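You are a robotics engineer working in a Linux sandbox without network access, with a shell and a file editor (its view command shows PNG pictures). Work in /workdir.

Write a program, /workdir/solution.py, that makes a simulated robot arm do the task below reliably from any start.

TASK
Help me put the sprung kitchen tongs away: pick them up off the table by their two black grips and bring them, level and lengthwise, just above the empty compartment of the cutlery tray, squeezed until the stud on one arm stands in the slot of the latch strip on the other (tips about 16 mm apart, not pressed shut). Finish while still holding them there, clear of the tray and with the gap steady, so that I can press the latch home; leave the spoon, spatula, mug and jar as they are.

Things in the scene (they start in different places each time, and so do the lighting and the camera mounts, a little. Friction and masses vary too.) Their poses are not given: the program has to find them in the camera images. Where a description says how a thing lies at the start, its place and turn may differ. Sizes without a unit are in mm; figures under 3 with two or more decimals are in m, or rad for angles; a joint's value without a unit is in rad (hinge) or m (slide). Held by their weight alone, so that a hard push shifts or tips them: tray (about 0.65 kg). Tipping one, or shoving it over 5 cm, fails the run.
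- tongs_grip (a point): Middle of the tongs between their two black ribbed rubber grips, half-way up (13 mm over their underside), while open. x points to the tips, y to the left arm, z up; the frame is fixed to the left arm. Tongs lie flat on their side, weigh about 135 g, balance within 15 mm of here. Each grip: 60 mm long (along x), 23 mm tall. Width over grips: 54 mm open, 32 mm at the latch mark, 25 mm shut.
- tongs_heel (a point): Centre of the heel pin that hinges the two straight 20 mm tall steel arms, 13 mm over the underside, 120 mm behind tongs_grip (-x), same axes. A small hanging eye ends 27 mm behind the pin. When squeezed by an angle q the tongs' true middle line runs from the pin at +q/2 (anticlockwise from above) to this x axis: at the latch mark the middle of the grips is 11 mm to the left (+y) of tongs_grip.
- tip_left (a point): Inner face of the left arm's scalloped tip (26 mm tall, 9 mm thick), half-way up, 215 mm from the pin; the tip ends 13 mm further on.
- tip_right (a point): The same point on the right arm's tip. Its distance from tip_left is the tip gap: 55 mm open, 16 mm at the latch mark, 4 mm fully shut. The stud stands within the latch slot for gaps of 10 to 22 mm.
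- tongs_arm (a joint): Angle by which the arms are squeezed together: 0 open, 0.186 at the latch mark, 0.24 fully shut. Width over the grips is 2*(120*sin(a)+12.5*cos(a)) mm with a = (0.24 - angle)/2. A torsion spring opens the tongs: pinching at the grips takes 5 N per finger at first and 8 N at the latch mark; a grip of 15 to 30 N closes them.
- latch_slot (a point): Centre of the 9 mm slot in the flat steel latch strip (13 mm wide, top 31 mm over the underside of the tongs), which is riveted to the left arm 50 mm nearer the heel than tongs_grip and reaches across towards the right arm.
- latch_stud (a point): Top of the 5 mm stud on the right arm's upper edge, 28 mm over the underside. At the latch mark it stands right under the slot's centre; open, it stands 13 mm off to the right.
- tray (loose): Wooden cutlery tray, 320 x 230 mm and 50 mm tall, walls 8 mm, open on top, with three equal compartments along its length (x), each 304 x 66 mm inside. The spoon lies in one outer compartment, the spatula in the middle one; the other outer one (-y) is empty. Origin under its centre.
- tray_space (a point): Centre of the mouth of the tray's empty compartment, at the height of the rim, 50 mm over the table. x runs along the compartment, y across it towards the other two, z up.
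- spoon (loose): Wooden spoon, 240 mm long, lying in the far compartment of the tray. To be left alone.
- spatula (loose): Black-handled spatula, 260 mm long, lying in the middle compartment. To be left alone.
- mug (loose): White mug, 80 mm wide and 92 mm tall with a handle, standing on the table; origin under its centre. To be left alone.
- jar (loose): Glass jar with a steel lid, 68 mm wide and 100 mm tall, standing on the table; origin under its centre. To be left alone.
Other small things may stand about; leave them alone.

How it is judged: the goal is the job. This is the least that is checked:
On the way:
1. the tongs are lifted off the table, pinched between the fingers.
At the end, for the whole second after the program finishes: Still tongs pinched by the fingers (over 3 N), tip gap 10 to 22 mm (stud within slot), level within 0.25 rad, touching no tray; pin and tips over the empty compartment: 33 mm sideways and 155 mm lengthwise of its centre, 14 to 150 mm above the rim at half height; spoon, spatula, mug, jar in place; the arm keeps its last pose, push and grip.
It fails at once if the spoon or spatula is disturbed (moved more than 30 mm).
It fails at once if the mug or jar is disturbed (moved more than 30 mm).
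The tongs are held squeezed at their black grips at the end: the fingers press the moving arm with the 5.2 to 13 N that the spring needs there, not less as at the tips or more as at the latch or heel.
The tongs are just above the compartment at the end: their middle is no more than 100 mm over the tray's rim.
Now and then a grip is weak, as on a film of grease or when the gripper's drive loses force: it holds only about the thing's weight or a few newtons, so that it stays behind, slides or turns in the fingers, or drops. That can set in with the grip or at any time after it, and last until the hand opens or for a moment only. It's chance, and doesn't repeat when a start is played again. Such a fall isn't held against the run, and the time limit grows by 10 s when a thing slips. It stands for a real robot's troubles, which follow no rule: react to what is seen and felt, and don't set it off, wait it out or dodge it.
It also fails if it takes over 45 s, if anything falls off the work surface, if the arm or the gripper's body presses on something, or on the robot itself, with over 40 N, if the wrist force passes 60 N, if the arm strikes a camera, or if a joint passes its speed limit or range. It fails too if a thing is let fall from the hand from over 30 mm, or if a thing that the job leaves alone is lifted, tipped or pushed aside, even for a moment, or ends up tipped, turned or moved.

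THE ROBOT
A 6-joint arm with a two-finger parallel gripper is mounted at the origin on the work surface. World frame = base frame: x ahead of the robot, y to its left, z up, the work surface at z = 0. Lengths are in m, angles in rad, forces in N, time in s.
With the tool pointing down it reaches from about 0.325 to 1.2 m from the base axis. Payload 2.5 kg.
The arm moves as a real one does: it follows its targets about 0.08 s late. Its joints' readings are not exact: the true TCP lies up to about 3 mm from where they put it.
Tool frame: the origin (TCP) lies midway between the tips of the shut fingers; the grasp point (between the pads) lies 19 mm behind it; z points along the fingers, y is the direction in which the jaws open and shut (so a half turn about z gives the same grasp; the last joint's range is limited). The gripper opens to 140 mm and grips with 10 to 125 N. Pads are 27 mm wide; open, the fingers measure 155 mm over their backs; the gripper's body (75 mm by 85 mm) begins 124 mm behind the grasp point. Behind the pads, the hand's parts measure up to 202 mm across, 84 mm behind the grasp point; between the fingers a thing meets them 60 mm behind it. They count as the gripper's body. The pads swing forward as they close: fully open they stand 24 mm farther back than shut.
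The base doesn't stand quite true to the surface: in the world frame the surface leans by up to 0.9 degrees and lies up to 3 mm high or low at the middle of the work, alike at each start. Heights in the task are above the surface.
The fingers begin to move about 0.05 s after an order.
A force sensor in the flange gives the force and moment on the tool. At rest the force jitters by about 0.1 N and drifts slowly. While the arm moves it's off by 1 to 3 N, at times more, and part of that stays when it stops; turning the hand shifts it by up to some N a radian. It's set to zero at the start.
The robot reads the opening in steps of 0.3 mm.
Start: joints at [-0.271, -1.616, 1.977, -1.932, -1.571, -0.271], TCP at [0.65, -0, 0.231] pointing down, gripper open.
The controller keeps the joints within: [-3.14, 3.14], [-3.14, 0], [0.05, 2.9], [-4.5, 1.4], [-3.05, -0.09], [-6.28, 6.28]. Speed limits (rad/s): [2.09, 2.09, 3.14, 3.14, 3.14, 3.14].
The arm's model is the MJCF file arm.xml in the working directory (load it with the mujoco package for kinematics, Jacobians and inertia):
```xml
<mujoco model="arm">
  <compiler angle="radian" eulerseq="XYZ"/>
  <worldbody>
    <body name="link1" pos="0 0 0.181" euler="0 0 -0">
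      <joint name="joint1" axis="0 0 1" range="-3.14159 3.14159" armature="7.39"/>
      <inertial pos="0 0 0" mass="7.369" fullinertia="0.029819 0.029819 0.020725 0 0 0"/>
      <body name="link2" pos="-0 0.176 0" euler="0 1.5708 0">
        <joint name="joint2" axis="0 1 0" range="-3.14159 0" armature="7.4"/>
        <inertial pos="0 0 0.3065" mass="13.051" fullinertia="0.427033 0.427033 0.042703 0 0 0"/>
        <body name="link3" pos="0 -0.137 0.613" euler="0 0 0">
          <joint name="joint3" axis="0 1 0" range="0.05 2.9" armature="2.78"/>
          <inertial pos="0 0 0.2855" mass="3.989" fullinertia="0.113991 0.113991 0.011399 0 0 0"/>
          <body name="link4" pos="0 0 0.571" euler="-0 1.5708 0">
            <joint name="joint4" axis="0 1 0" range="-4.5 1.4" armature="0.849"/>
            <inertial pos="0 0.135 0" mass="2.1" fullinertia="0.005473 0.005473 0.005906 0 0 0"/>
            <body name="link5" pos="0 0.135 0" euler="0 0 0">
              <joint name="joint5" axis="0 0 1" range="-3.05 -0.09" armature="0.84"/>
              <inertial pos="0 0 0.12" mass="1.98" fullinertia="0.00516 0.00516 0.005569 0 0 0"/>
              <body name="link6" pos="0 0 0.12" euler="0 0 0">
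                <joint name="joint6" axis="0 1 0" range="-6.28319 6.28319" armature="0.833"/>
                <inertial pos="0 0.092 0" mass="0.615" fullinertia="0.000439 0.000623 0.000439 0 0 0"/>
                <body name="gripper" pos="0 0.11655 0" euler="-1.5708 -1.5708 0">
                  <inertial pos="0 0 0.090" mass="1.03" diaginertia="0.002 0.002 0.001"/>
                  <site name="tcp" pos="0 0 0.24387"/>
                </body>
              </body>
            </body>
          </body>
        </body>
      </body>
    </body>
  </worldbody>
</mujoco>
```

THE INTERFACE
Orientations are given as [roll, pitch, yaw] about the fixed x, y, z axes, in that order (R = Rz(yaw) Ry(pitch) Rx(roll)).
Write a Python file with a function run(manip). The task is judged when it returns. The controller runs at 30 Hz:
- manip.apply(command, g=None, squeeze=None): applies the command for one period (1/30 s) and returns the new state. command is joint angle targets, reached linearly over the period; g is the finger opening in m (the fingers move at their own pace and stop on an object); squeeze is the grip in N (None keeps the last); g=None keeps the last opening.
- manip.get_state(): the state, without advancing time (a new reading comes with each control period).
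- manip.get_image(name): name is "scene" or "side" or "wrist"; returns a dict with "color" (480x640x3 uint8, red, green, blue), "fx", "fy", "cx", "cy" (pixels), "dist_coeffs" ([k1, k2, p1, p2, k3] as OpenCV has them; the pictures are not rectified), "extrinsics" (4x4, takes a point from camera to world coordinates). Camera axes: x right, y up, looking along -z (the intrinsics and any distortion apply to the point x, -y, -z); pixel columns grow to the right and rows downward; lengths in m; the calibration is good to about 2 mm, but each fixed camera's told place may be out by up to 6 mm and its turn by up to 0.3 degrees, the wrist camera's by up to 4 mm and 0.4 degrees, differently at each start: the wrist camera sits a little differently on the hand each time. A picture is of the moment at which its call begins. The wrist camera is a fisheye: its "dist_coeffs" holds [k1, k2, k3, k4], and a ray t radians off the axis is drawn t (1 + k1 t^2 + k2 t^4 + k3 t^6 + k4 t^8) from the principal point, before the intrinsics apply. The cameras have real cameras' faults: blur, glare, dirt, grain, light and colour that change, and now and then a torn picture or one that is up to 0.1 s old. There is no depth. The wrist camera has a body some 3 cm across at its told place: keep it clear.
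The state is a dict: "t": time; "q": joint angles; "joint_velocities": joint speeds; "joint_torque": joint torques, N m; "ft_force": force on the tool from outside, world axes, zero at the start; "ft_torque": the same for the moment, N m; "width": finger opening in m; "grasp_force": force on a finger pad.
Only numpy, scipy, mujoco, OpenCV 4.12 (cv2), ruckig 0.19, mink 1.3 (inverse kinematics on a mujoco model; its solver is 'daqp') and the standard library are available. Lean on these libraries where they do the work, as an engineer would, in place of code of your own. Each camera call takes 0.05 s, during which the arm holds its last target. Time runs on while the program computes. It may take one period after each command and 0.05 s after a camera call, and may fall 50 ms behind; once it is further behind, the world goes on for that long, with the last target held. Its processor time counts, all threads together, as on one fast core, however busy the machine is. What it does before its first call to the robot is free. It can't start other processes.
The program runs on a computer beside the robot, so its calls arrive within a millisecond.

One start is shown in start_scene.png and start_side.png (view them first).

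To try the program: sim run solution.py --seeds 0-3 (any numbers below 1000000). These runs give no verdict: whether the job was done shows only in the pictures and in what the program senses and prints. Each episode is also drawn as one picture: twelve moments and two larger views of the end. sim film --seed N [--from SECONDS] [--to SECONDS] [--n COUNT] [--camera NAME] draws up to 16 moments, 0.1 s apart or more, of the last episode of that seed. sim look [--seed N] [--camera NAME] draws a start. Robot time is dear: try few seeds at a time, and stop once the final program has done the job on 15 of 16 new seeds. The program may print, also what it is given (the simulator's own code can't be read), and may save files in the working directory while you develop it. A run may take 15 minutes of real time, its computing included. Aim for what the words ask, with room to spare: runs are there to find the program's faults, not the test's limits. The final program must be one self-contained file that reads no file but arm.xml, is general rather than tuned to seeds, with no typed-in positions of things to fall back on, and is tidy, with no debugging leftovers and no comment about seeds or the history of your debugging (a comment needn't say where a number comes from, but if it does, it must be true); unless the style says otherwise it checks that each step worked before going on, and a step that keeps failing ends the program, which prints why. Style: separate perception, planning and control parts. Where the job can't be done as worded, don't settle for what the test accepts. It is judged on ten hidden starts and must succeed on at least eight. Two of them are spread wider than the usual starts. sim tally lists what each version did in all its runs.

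View /workdir/start_scene.png

View /workdir/start_side.png

```bash
cd /workdir; ls -la; sim --help; nproc; python -V; cat arm.xml | head -5
```

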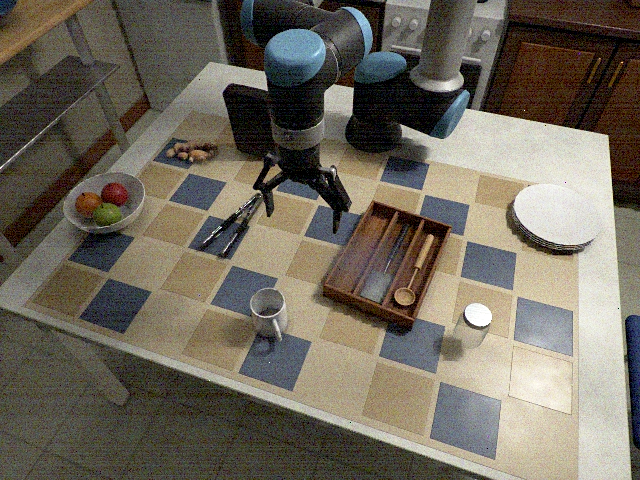

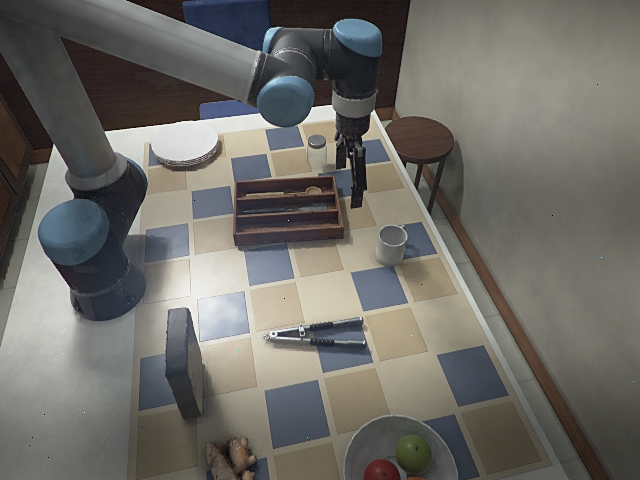

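```text
total 1132
drwxr-xr-x  3 agent agent   4096 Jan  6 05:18 .
drwxr-xr-x 23 root  root    4096 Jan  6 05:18 ..
-rw-r--r--  1 agent agent   1916 Jan  1  1970 arm.xml
drwxr-xr-x  2 agent agent   4096 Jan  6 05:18 pics
-rw-r--r--  1 agent agent 709036 Jan  1  1970 start_scene.png
-rw-r--r--  1 agent agent 428048 Jan  1  1970 start_side.png
usage: sim [-h] {run,look,film,tally} ...

positional arguments:
  {run,look,film,tally}

options:
  -h, --help            show this help message and exit
4
Python 3.13.15
<mujoco model="arm">
  <compiler angle="radian" eulerseq="XYZ"/>
  <worldbody>
    <body name="link1" pos="0 0 0.181" euler="0 0 -0">
      <joint name="joint1" axis="0 0 1" range="-3.14159 3.14159" armature="7.39"/>
```

```bash
cd /workdir; for c in run look film tally; do sim $c --help; done; ls pics; sim look --seed 1; sim look --seed 2 --camera wrist; ls pics; pip list 2>/dev/null
```

```text
usage: sim run [-h] [--seeds SEEDS] [--film] program

positional arguments:
  program

options:
  -h, --help     show this help message and exit
  --seeds SEEDS
  --film
usage: sim look [-h] [--seed SEED] [--camera CAMERA]

options:
  -h, --help       show this help message and exit
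  --seed SEED
  --camera CAMERA
usage: sim film [-h] [--seed SEED] [--from START] [--to STOP] [--n N]
                [--camera CAMERA]

options:
  -h, --help       show this help message and exit
  --seed SEED
  --from START
  --to STOP
  --n N
  --camera CAMERA
usage: sim tally [-h] [program]

positional arguments:
  program

options:
  -h, --help  show this help message and exit
picture: /workdir/pics/look_1.png
picture: /workdir/pics/look_2.png
look_1.png
look_2.png
```

```bash
cd /workdir; for s in 3 4 5 6 7 8 9 10 11 12 13 14; do sim look --seed $s >/dev/null; done; python -c "
import cv2,numpy as np
ims=[cv2.imread(f'pics/look_{s}.png') for s in range(3,15)]
print(ims[0].shape)
cv2.imwrite('pics/m.png',np.vstack([np.hstack([cv2.resize(i,(640,480)) for i in ims[k:k+3]]) for k in range(0,12,3)]))"
```

View /workdir/pics/look_2.png

View /workdir/pics/m.png

```text
(480, 640, 3)
```

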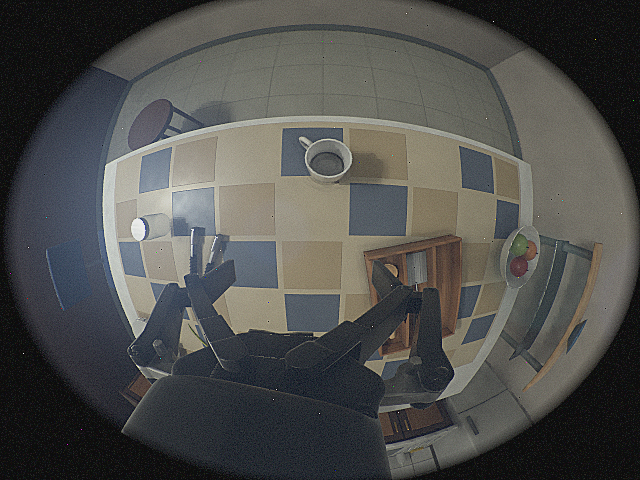

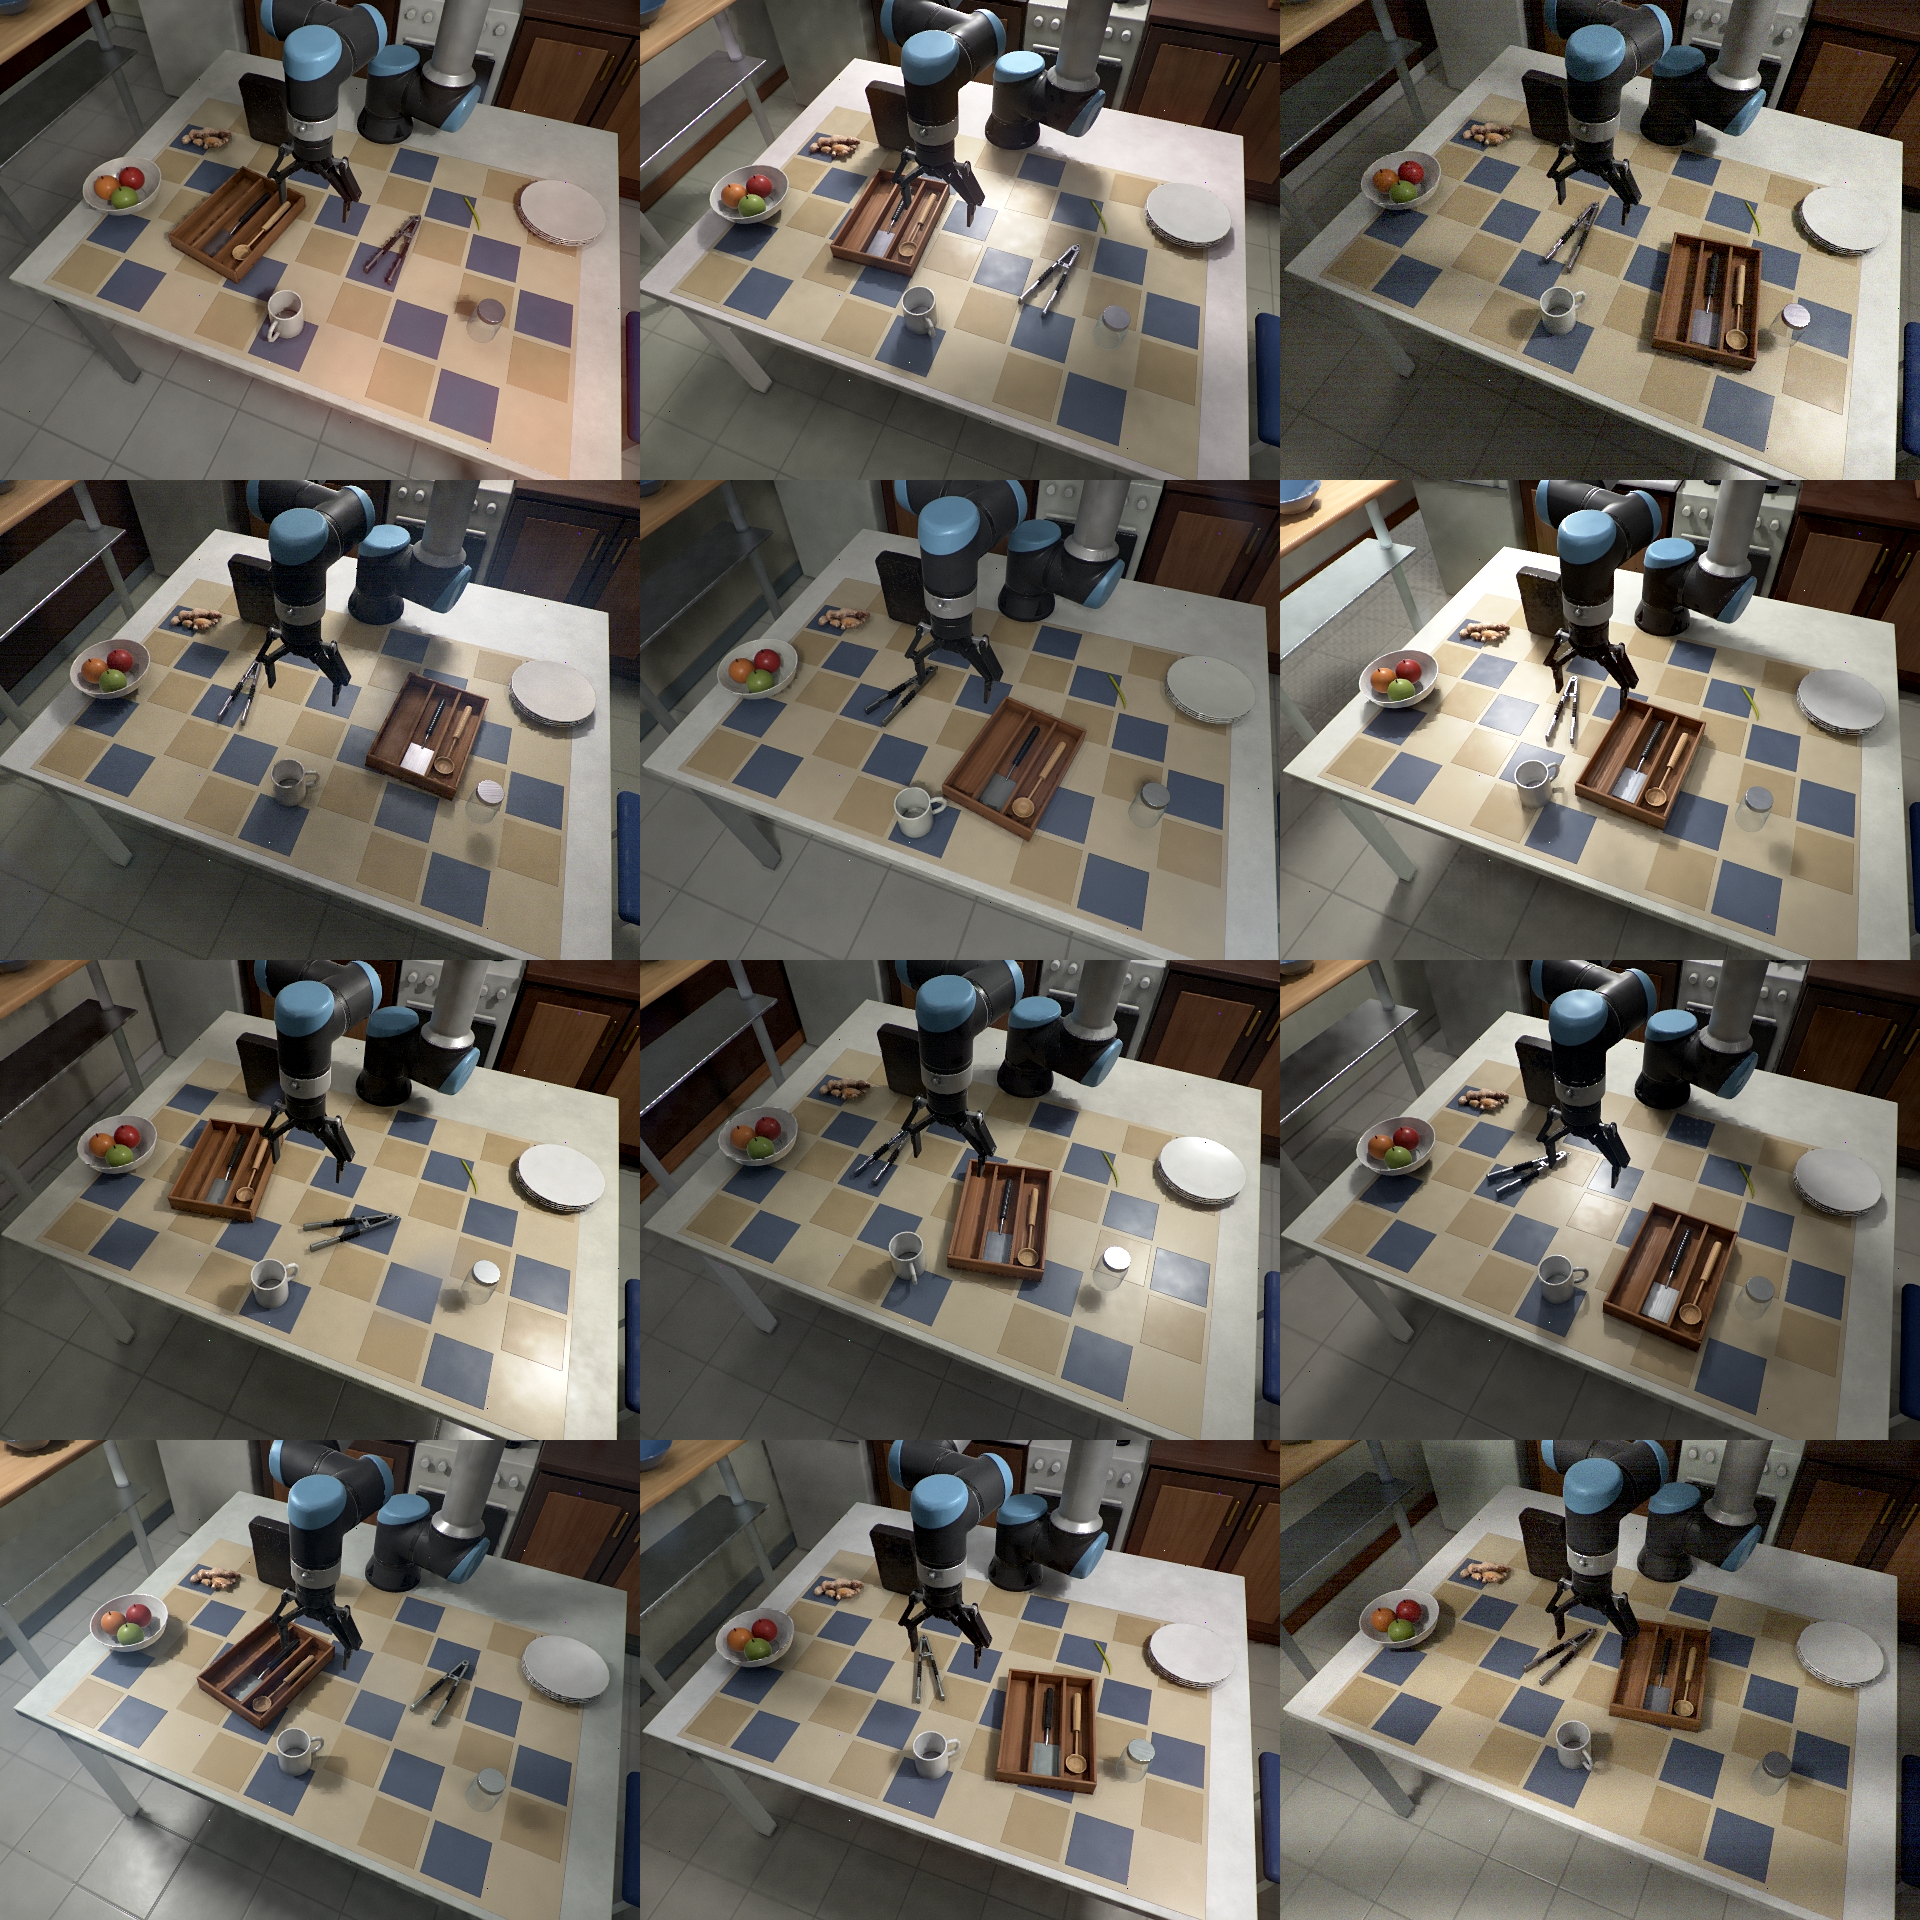

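```bash
cd /workdir; mkdir -p data; cat > collect.py <<'E'
import numpy as np, mujoco, mink, pickle, time, os
from scipy.spatial.transform import Rotation as Ro
m=mujoco.MjModel.from_xml_path('arm.xml'); d=mujoco.MjData(m)
def fk(q):
    d.qpos[:]=q; mujoco.mj_kinematics(m,d); mujoco.mj_comPos(m,d); return d.site_xpos[0].copy(), d.site_xmat[0].reshape(3,3).copy()
def ik(p,R,q):
    q=np.array(q,float)
    for _ in range(50):
        P,Q=fk(q); e=np.r_[p-P,Ro.from_matrix(R@Q.T).as_rotvec()]
        J=np.zeros((6,6)); mujoco.mj_jacSite(m,d,J[:3],J[3:],0); q+=np.clip(np.linalg.solve(J,e),-.3,.3)
    return q
def run(manip):
    s=manip.get_state(); print(s); q=np.array(s['q']); p0,R0=fk(q); print(p0,R0.round(3))
    out=[]
    def snap():
        r={n:manip.get_image(n) for n in('scene','side','wrist')}; r['s']=manip.get_state(); out.append(r)
    snap()
    for p in ([.55,0,.45],[.55,.25,.3],[.55,-.25,.3]):
        q1=ik(np.array(p),R0,q)
        for u in np.linspace(0,1,40): manip.apply(q+(q1-q)*(3*u*u-2*u**3))
        for _ in range(8): manip.apply(q1)
        q=q1; snap()
    n=len(os.listdir('data'))
    pickle.dump(out,open(f'data/c{n}.pkl','wb'))
    for k in('scene','side','wrist'): print(k,{a:np.round(b,4) for a,b in out[0][k].items() if a!='color'})
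E
time sim run collect.py --seeds 3-3; ls data
```

```text
seed 3: ran (6.7 s)
  peaks (forces smoothed over 0.04 s; joint_speed as a share of its limit): {'wrist_N': 2.6, 'joint_speed': 0.47}
  printed:
    {'t': 0.0, 'q': array([-0.27099881, -1.61629921,  1.97739935, -1.93189968, -1.57079669,
           -0.27100013]), 'joint_velocities': array([-0.00042772,  0.00052693,  0.00080546,  0.00012905,  0.00071222,
           -0.00051044]), 'joint_torque': array([-4.11877408e-01, -3.99382398e+01, -4.47214963e+01, -4.26206402e+00,
            7.53491367e-03, -8.82903299e-03]), 'ft_force': array([0., 0., 0.]), 'ft_torque': array([-0.00638546,  0.00100014,  0.00486779]), 'grasp_force': 0.0, 'width': 0.13999499999999998}
    [ 6.50013412e-01 -5.85120841e-06  2.31206764e-01] [[ 1.  0. -0.]
     [ 0. -1. -0.]
     [-0.  0. -1.]]
    scene {'fx': np.float64(463.7067), 'fy': np.float64(463.8733), 'cx': np.float64(321.42), 'cy': np.float64(239.5933), 'dist_coeffs': array([ 0.0087, -0.0566, -0.0004,  0.0001,  0.0376]), 'extrinsics': array([[-0.3612, -0.7342,  0.5749,  1.2791],
           [ 0.9325, -0.2857,  0.2209,  0.2602],
           [ 0.0021,  0.6159,  0.7878,  1.0138],
           [ 0.    ,  0.    ,  0.    ,  1.    ]])}
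    side {'fx': np.float64(455.2), 'fy': np.float64(455.2), 'cx': np.float64(319.5), 'cy': np.float64(239.5), 'dist_coeffs': array([-0.,  0.,  0.,  0.,  0.]), 'extrinsics': array([[ 0.9775,  0.1541, -0.1437,  0.3888],
           [-0.2107,  0.7285, -0.6519, -0.8063],
           [ 0.0042,  0.6675,  0.7446,  0.9753],
           [ 0.    ,  0.    ,  0.    ,  1.    ]])}
    wrist {'fx': np.float64(217.0933), 'fy': np.float64(193.2133), 'cx': np.float64(319.8133), 'cy': np.float64(244.66), 'dist_coeffs': array([-0.0148, -0.0311,  0.0098, -0.001 ]), 'extrinsics': array([[-9.000e-04,  9.768e-01,  2.142e-01,  7.219e-01],
           [-1.000e+00, -1.000e-03,  6.000e-04, -2.030e-02],
           [ 8.000e-04, -2.142e-01,  9.768e-01,  4.537e-01],
           [ 0.000e+00,  0.000e+00,  0.000e+00,  1.000e+00]])}
seed 3 drawn, picture: /workdir/pics/film_1_3.png
1 run
c0.pkl

real	0m9.553s
user	0m0.018s
sys	0m0.009s
```

```bash
cd /workdir; sed -i '/print/d' collect.py; sed -i 's/^    out=\[\]/    s=manip.get_state(); q=np.array(s["q"]); p0,R0=fk(q); out=[]/' collect.py; sim run collect.py --seeds 5-9 | grep -v peaks; ls data; cat > v.py <<'E'
import pickle,cv2,numpy as np
def project(im,P,fish):
    T=im['extrinsics']; c=(P-T[:3,3])@T[:3,:3]; x,y,z=c[...,0],-c[...,1],-c[...,2]; k=im['dist_coeffs']
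    if fish:
        r=np.hypot(x,y)+1e-9; t=np.arctan2(r,z); s=t*(1+k[0]*t**2+k[1]*t**4+k[2]*t**6+k[3]*t**8)/r; u,v=x*s,y*s
    else:
        x=x/z;y=y/z;r=x*x+y*y; s=1+k[0]*r+k[1]*r*r+k[4]*r**3
        u=x*s+2*k[2]*x*y+k[3]*(r+2*x*x); v=y*s+k[2]*(r+2*y*y)+2*k[3]*x*y
    return (u*im['fx']+im['cx']).astype('f'),(v*im['fy']+im['cy']).astype('f')
def ortho(im,z,res=.002):
    X,Y=np.meshgrid(np.arange(1.05,.2,-res),np.arange(.6,-.6,-res),indexing='ij')
    u,v=project(im,np.dstack([X,Y,X*0+z]),len(im['dist_coeffs'])==4)
    return cv2.remap(im['color'],u,v,cv2.INTER_CUBIC)[...,::-1]
if __name__=='__main__':
  rows=[]
  for n in range(4):
    o=pickle.load(open(f'data/c{n}.pkl','rb'))
    rows.append(np.hstack([ortho(o[1][k],.02) for k in('scene','side','wrist')]))
  cv2.imwrite('pics/m.png',np.vstack(rows))
  cv2.imwrite('pics/m2.png',np.vstack([np.hstack([cv2.resize(pickle.load(open(f'data/c{n}.pkl','rb'))[i]['wrist']['color'][...,::-1],None,fx=1.5,fy=1.5,interpolation=cv2.INTER_CUBIC) for i in (2,3)]) for n in (0,4)]))
E
python v.py
```

View /workdir/pics/m.png

View /workdir/pics/m2.png

```text
seed 5: ran (6.7 s)
seed 6: ran (6.7 s)
seed 7: ran (6.7 s)
seed 8: ran (6.7 s)
seed 9: ran (6.7 s)
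seed 5 drawn, picture: /workdir/pics/film_6_5.png
seed 6 drawn, picture: /workdir/pics/film_6_6.png
seed 7 drawn, picture: /workdir/pics/film_6_7.png
seed 8 drawn, picture: /workdir/pics/film_6_8.png
seed 9 drawn, picture: /workdir/pics/film_6_9.png
5 run
c0.pkl
c1.pkl
c2.pkl
c3.pkl
c4.pkl
c5.pkl
```

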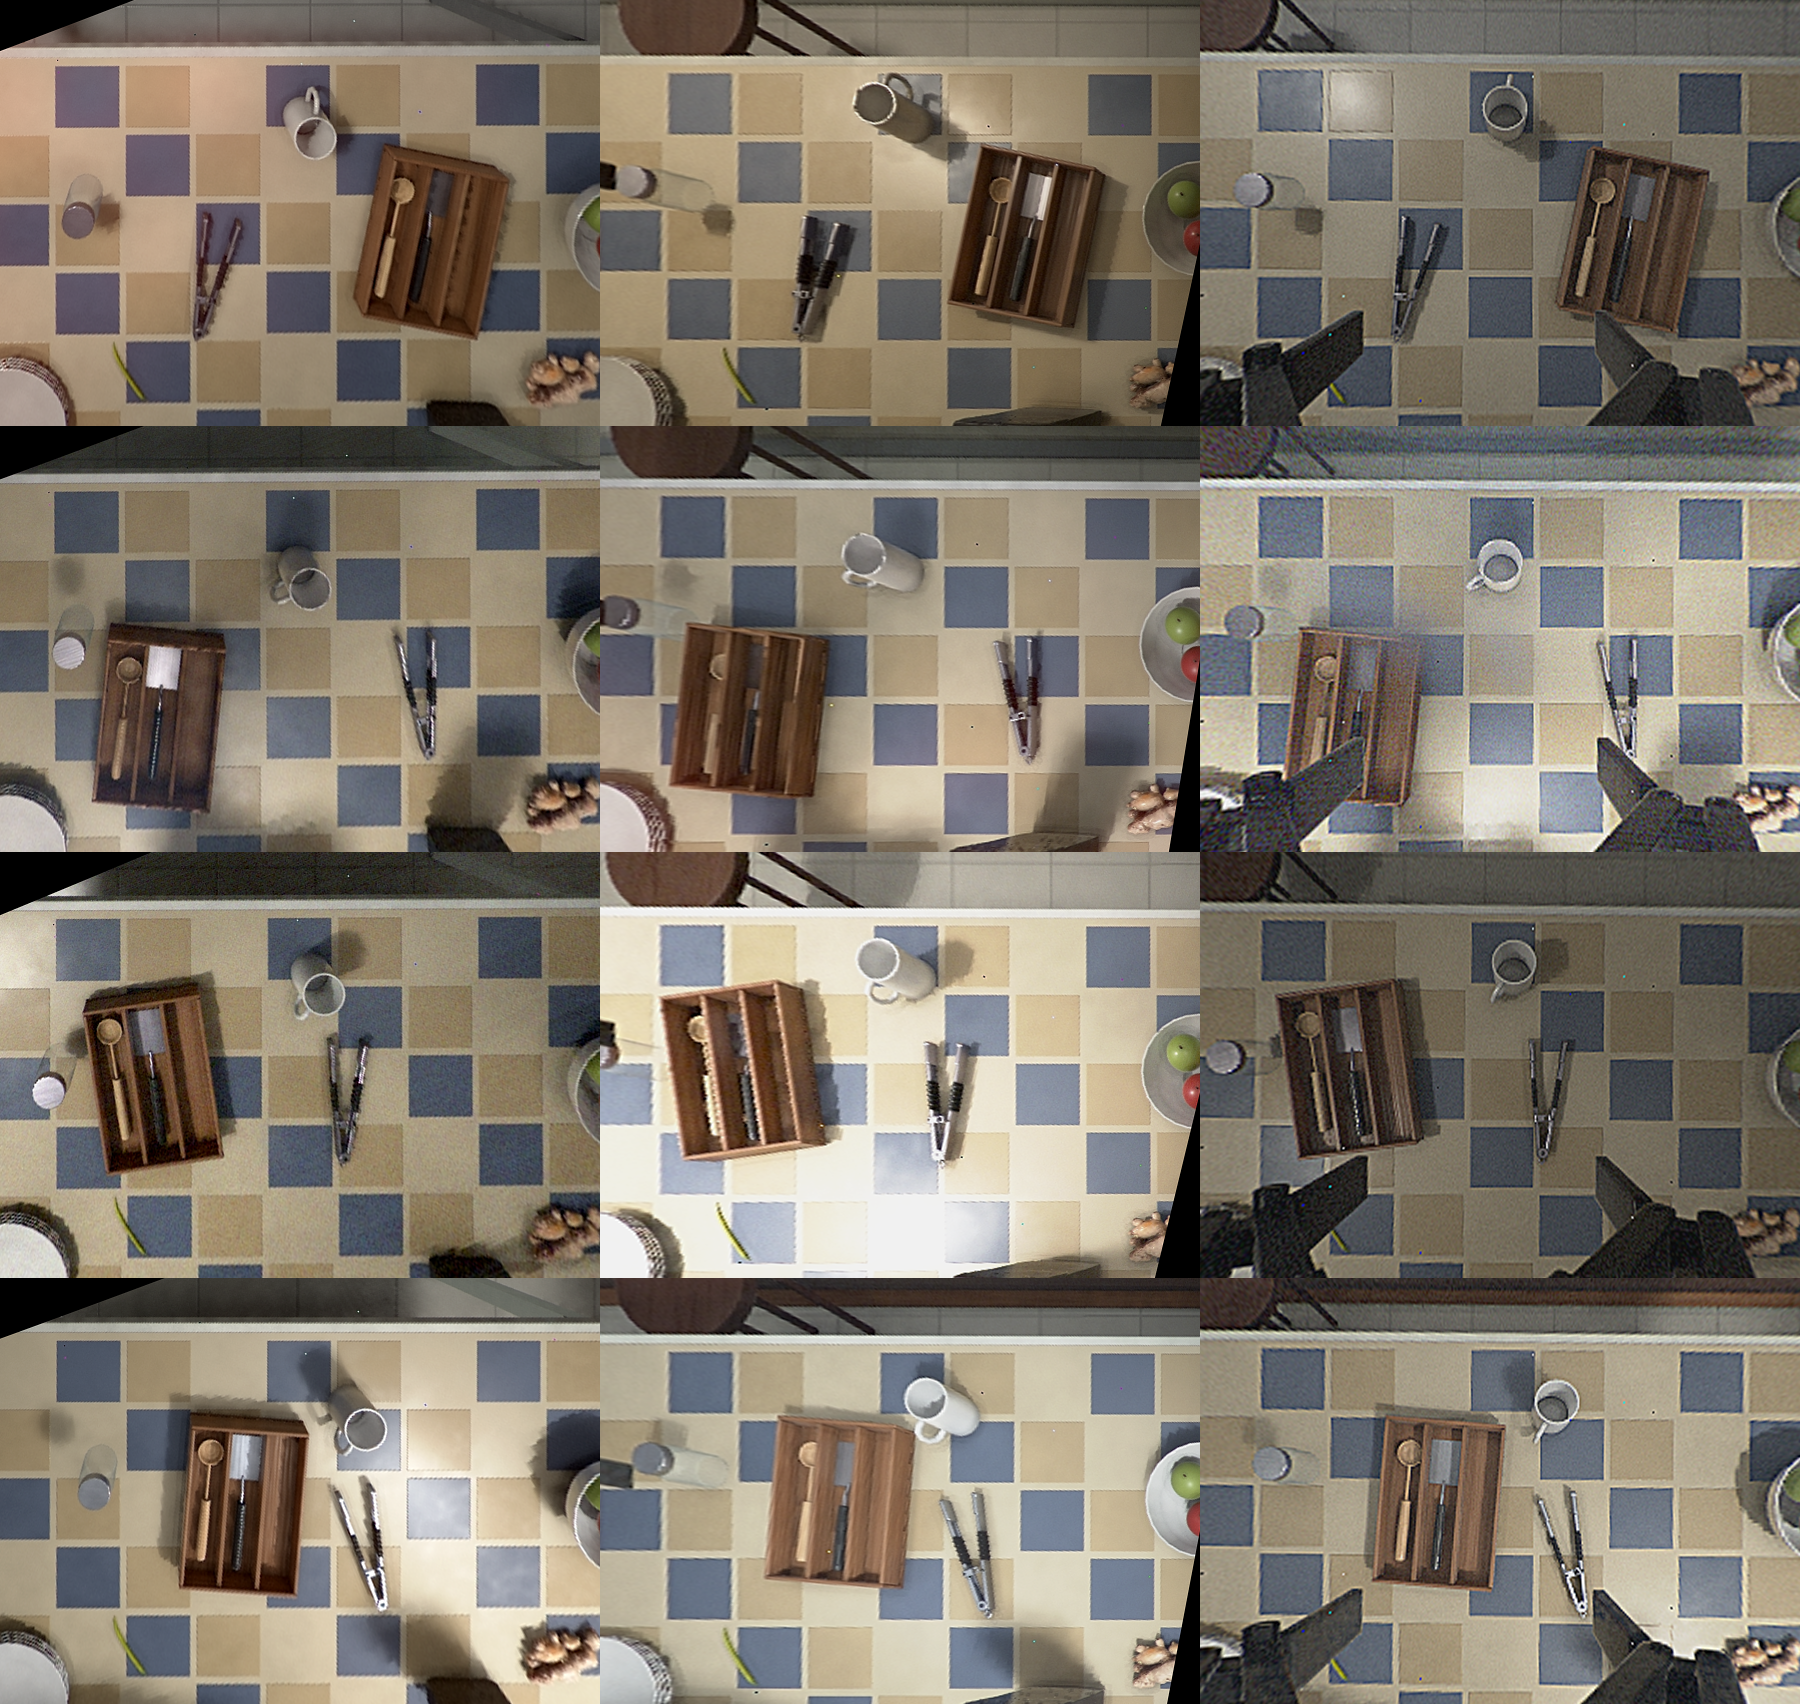

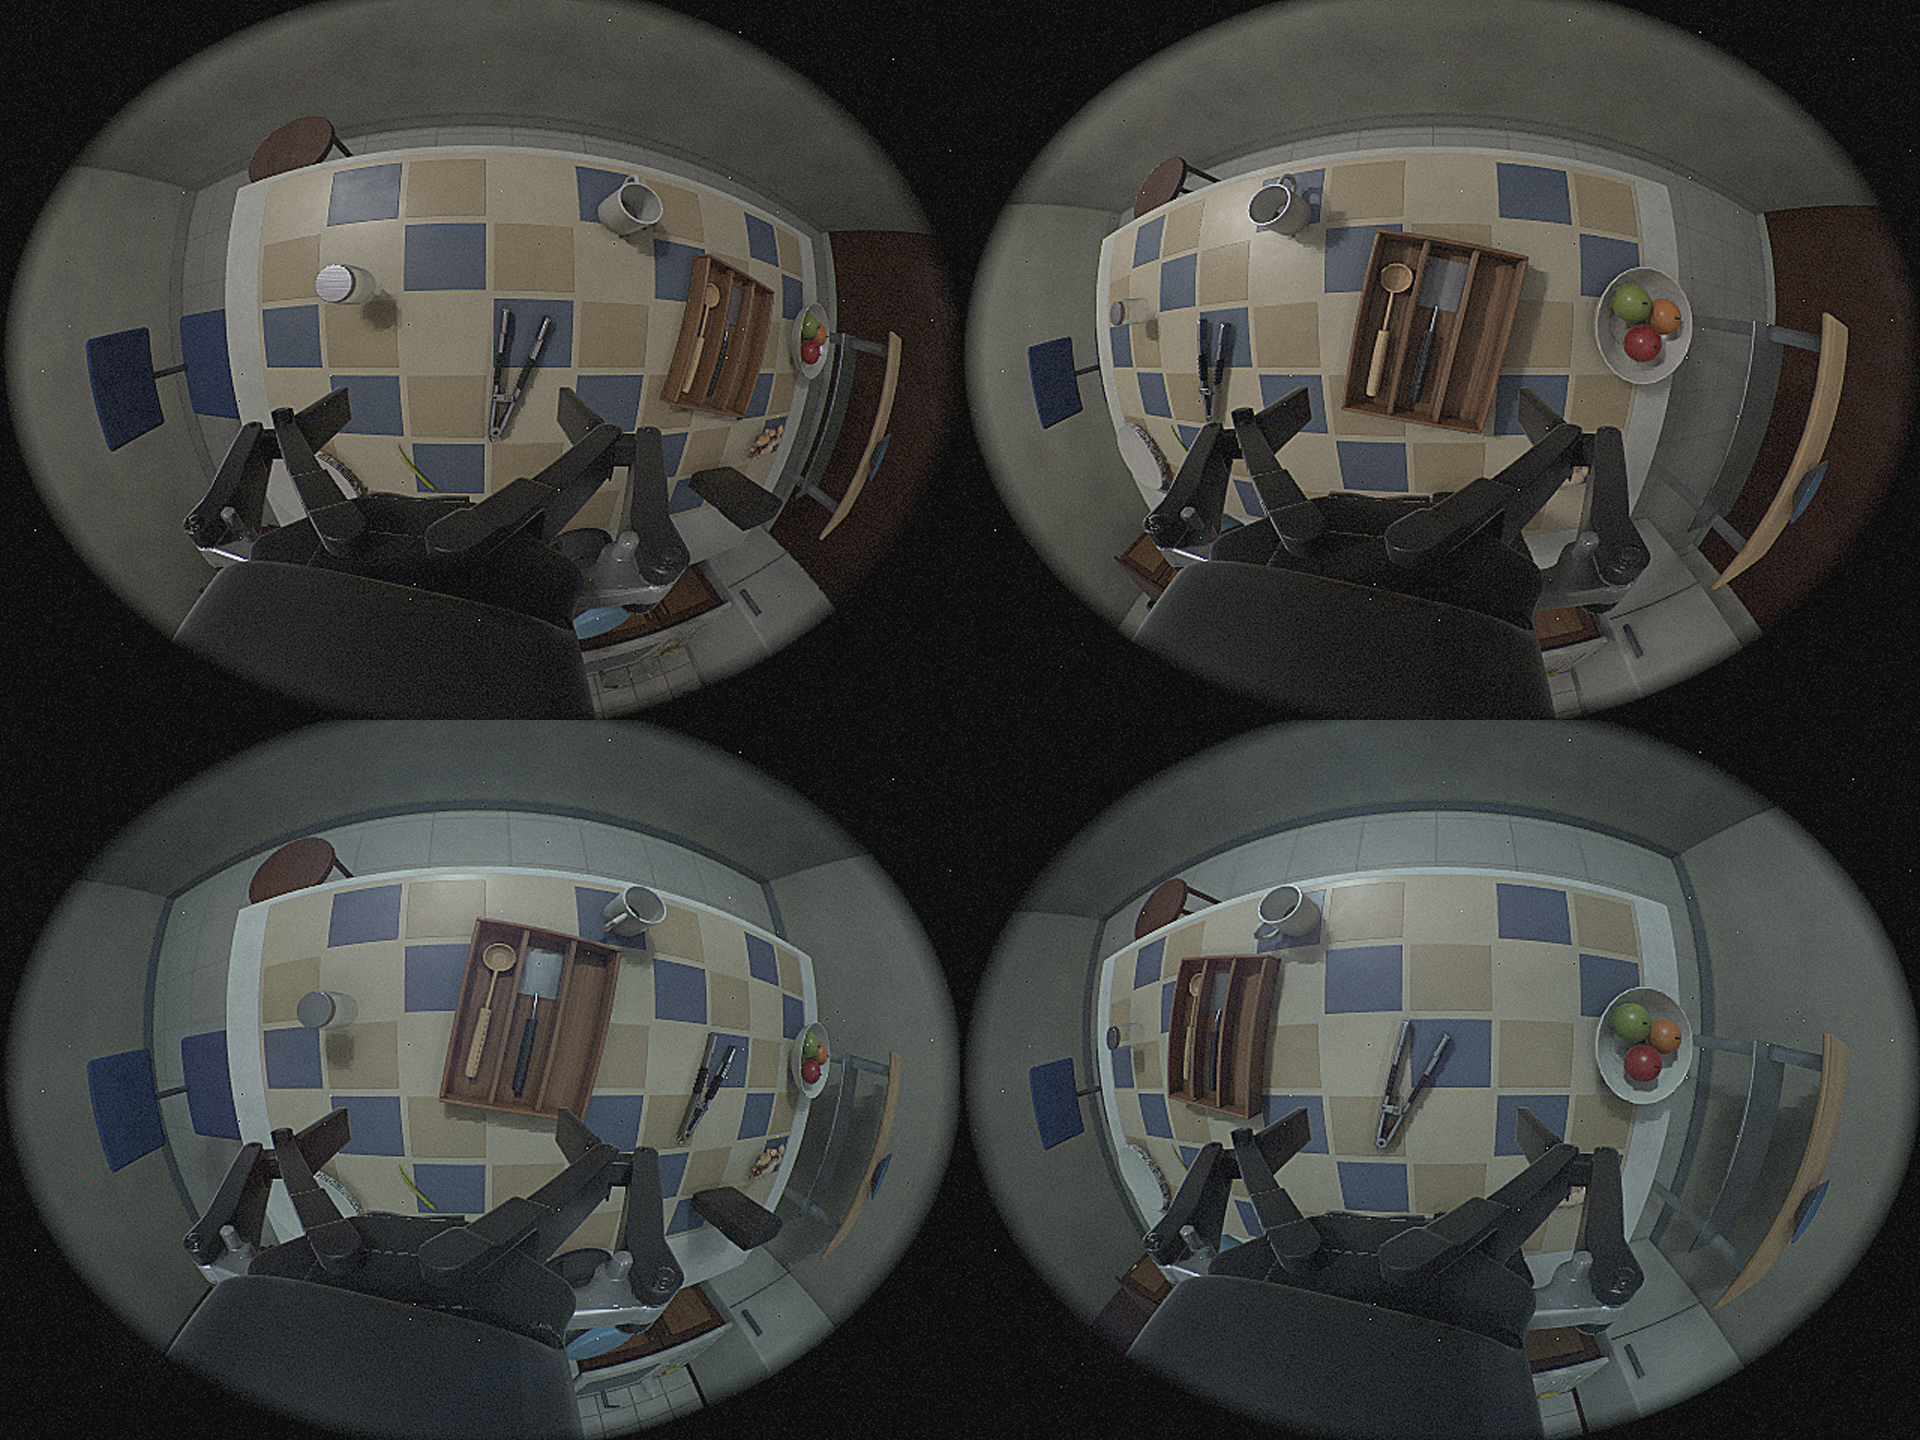

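```bash
cd /workdir; cat > p1.py <<'E'
import numpy as np, cv2
cv2.setNumThreads(1)
def rot2(a): return np.array([[np.cos(a),-np.sin(a)],[np.sin(a),np.cos(a)]])
class View:
    def __init__(s,im):
        s.im=im; s.T=im['extrinsics']; s.k=im['dist_coeffs']; s.color=im['color']
        s.log=np.log(s.color.astype('f')+12)
    def project(s,P):
        c=(P-s.T[:3,3])@s.T[:3,:3]; x,y,z=c[...,0],-c[...,1],-c[...,2]; k=s.k
        if len(k)==4:
            r=np.hypot(x,y)+1e-9; t=np.arctan2(r,z); t2=t*t; g=t*(1+t2*(k[0]+t2*(k[1]+t2*(k[2]+t2*k[3]))))/r; u,v=x*g,y*g
        else:
            x=x/z;y=y/z;r=x*x+y*y; g=1+r*(k[0]+r*(k[1]+r*k[4]))
            u=x*g+2*k[2]*x*y+k[3]*(r+2*x*x); v=y*g+k[2]*(r+2*y*y)+2*k[3]*x*y
        return (u*s.im['fx']+s.im['cx']).astype('f'),(v*s.im['fy']+s.im['cy']).astype('f')
    def sample(s,P):
        return cv2.remap(s.log,*s.project(P),cv2.INTER_LINEAR,borderMode=cv2.BORDER_REPLICATE)
RES=.004
XS=np.arange(.15,1.1,RES); YS=np.arange(-.7,.7,RES)
def plane(z):
    X,Y=np.meshgrid(XS,YS,indexing='ij'); return np.dstack([X,Y,X*0+z])
def search(feat,tmpl,half,yaws):
    n=int(half/RES); g=np.arange(-n,n+1)*RES; G=np.dstack(np.meshgrid(g,g,indexing='ij'))
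    out=[]
    for a in yaws:
        L=G@rot2(a); k=tmpl(L[...,0],L[...,1]).astype('f')
        r=cv2.filter2D(feat,-1,k,borderType=cv2.BORDER_REPLICATE)
        i,j=np.unravel_index(r.argmax(),r.shape); out.append((r[i,j],XS[i],YS[j],a))
    return np.array(sorted(out,reverse=True))
def tray_t(x,y):
    d=np.maximum(abs(x)-.16,abs(y)-.115); i=(d<0)&(d>-.04); o=(d>.005)&(d<.04)
    return i/i.sum()-o/o.sum()
def wood(v):
    L=cv2.GaussianBlur(v.sample(plane(.035)),(0,0),1); r=L[...,0]-L[...,1]
    return np.clip((r-np.median(r))/.2,0,1)
def tongs_t(x,y):
    x=x+.12; y=abs(y); s=x*np.cos(.12)+y*np.sin(.12); t=y*np.cos(.12)-x*np.sin(.12)-.0065
    arm=(abs(t)<.007)&(s>-.01)&(s<.228); w=arm*(1+1.*(abs(s-.12)<.03))
    o=(abs(t)>.011)&(abs(t)<.03)&(s>-.035)&(s<.255)|((abs(t)<.011)&(((s>.235)&(s<.26))|((s<-.03)&(s>-.05))))
    return w/w.sum()-o/o.sum()
def thin(v,z=.015):
    L=v.sample(plane(z)).mean(2)
    return np.clip(cv2.morphologyEx(L,cv2.MORPH_BLACKHAT,cv2.getStructuringElement(cv2.MORPH_ELLIPSE,(11,11))),0,.8)
if __name__=='__main__':
    import pickle,time
    rows=[]
    for n in range(6):
        o=pickle.load(open(f'data/c{n}.pkl','rb')); V=[View(o[1][k]) for k in('scene','side','wrist')]
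        t=time.time()
        W=[wood(v) for v in V]; F=[thin(v) for v in V]
        w=np.median(W,0); f=np.median(F,0)
        a=search(w,tray_t,.26,np.arange(-np.pi/2,np.pi/2,.06))
        b=search(f,tongs_t,.18,np.arange(-np.pi,np.pi,.06))
        far=b[np.hypot(*(b[:,1:3]-b[0,1:3]).T)>.1]; flip=b[np.cos(b[:,3]-b[0,3])<0]
        print(a[0].round(3),b[0].round(3),far[0].round(3),flip[0].round(3),time.time()-t)
        rows.append(np.hstack([w,F[0],F[1],F[2],f]))
    cv2.imwrite('pics/m.png',np.vstack(rows)*255)
E
python p1.py
```

View /workdir/pics/m.png

```text
[ 0.796  0.574 -0.256 -0.191] [ 0.482  0.506  0.172 -0.202] [ 0.294  0.51  -0.168  2.918] [ 0.327  0.486  0.176 -3.082] 0.4639885425567627
[ 0.704  0.478  0.284 -0.071] [ 0.445  0.522 -0.24   0.158] [ 0.28   0.31  -0.552  1.778] [ 0.29   0.51  -0.244 -2.722] 0.4477379322052002
[0.766 0.614 0.3   0.169] [ 0.484  0.566 -0.092 -0.022] [ 0.266  0.306 -0.596 -1.702] [ 0.299  0.538 -0.096 -2.842] 0.45424318313598633
[ 0.869  0.602  0.116 -0.071] [ 0.479  0.522 -0.128  0.218] [ 0.329  0.298 -0.524  1.838] [ 0.329  0.298 -0.524  1.838] 0.46027445793151855
[ 0.813  0.63   0.152 -0.191] [ 0.452  0.518 -0.212 -0.322] [ 0.201  0.314 -0.592 -1.522] [ 0.294  0.498 -0.208  3.098] 0.4622328281402588
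[ 0.582  0.534 -0.292  0.169] [ 0.43   0.602  0.088 -0.922] [ 0.196  0.294  0.5   -1.942] [0.251 0.598 0.092 2.498] 0.4639286994934082
[ WARN:0@2.796] global loadsave.cpp:1063 imwrite_ Unsupported depth image for selected encoder is fallbacked to CV_8U.
```

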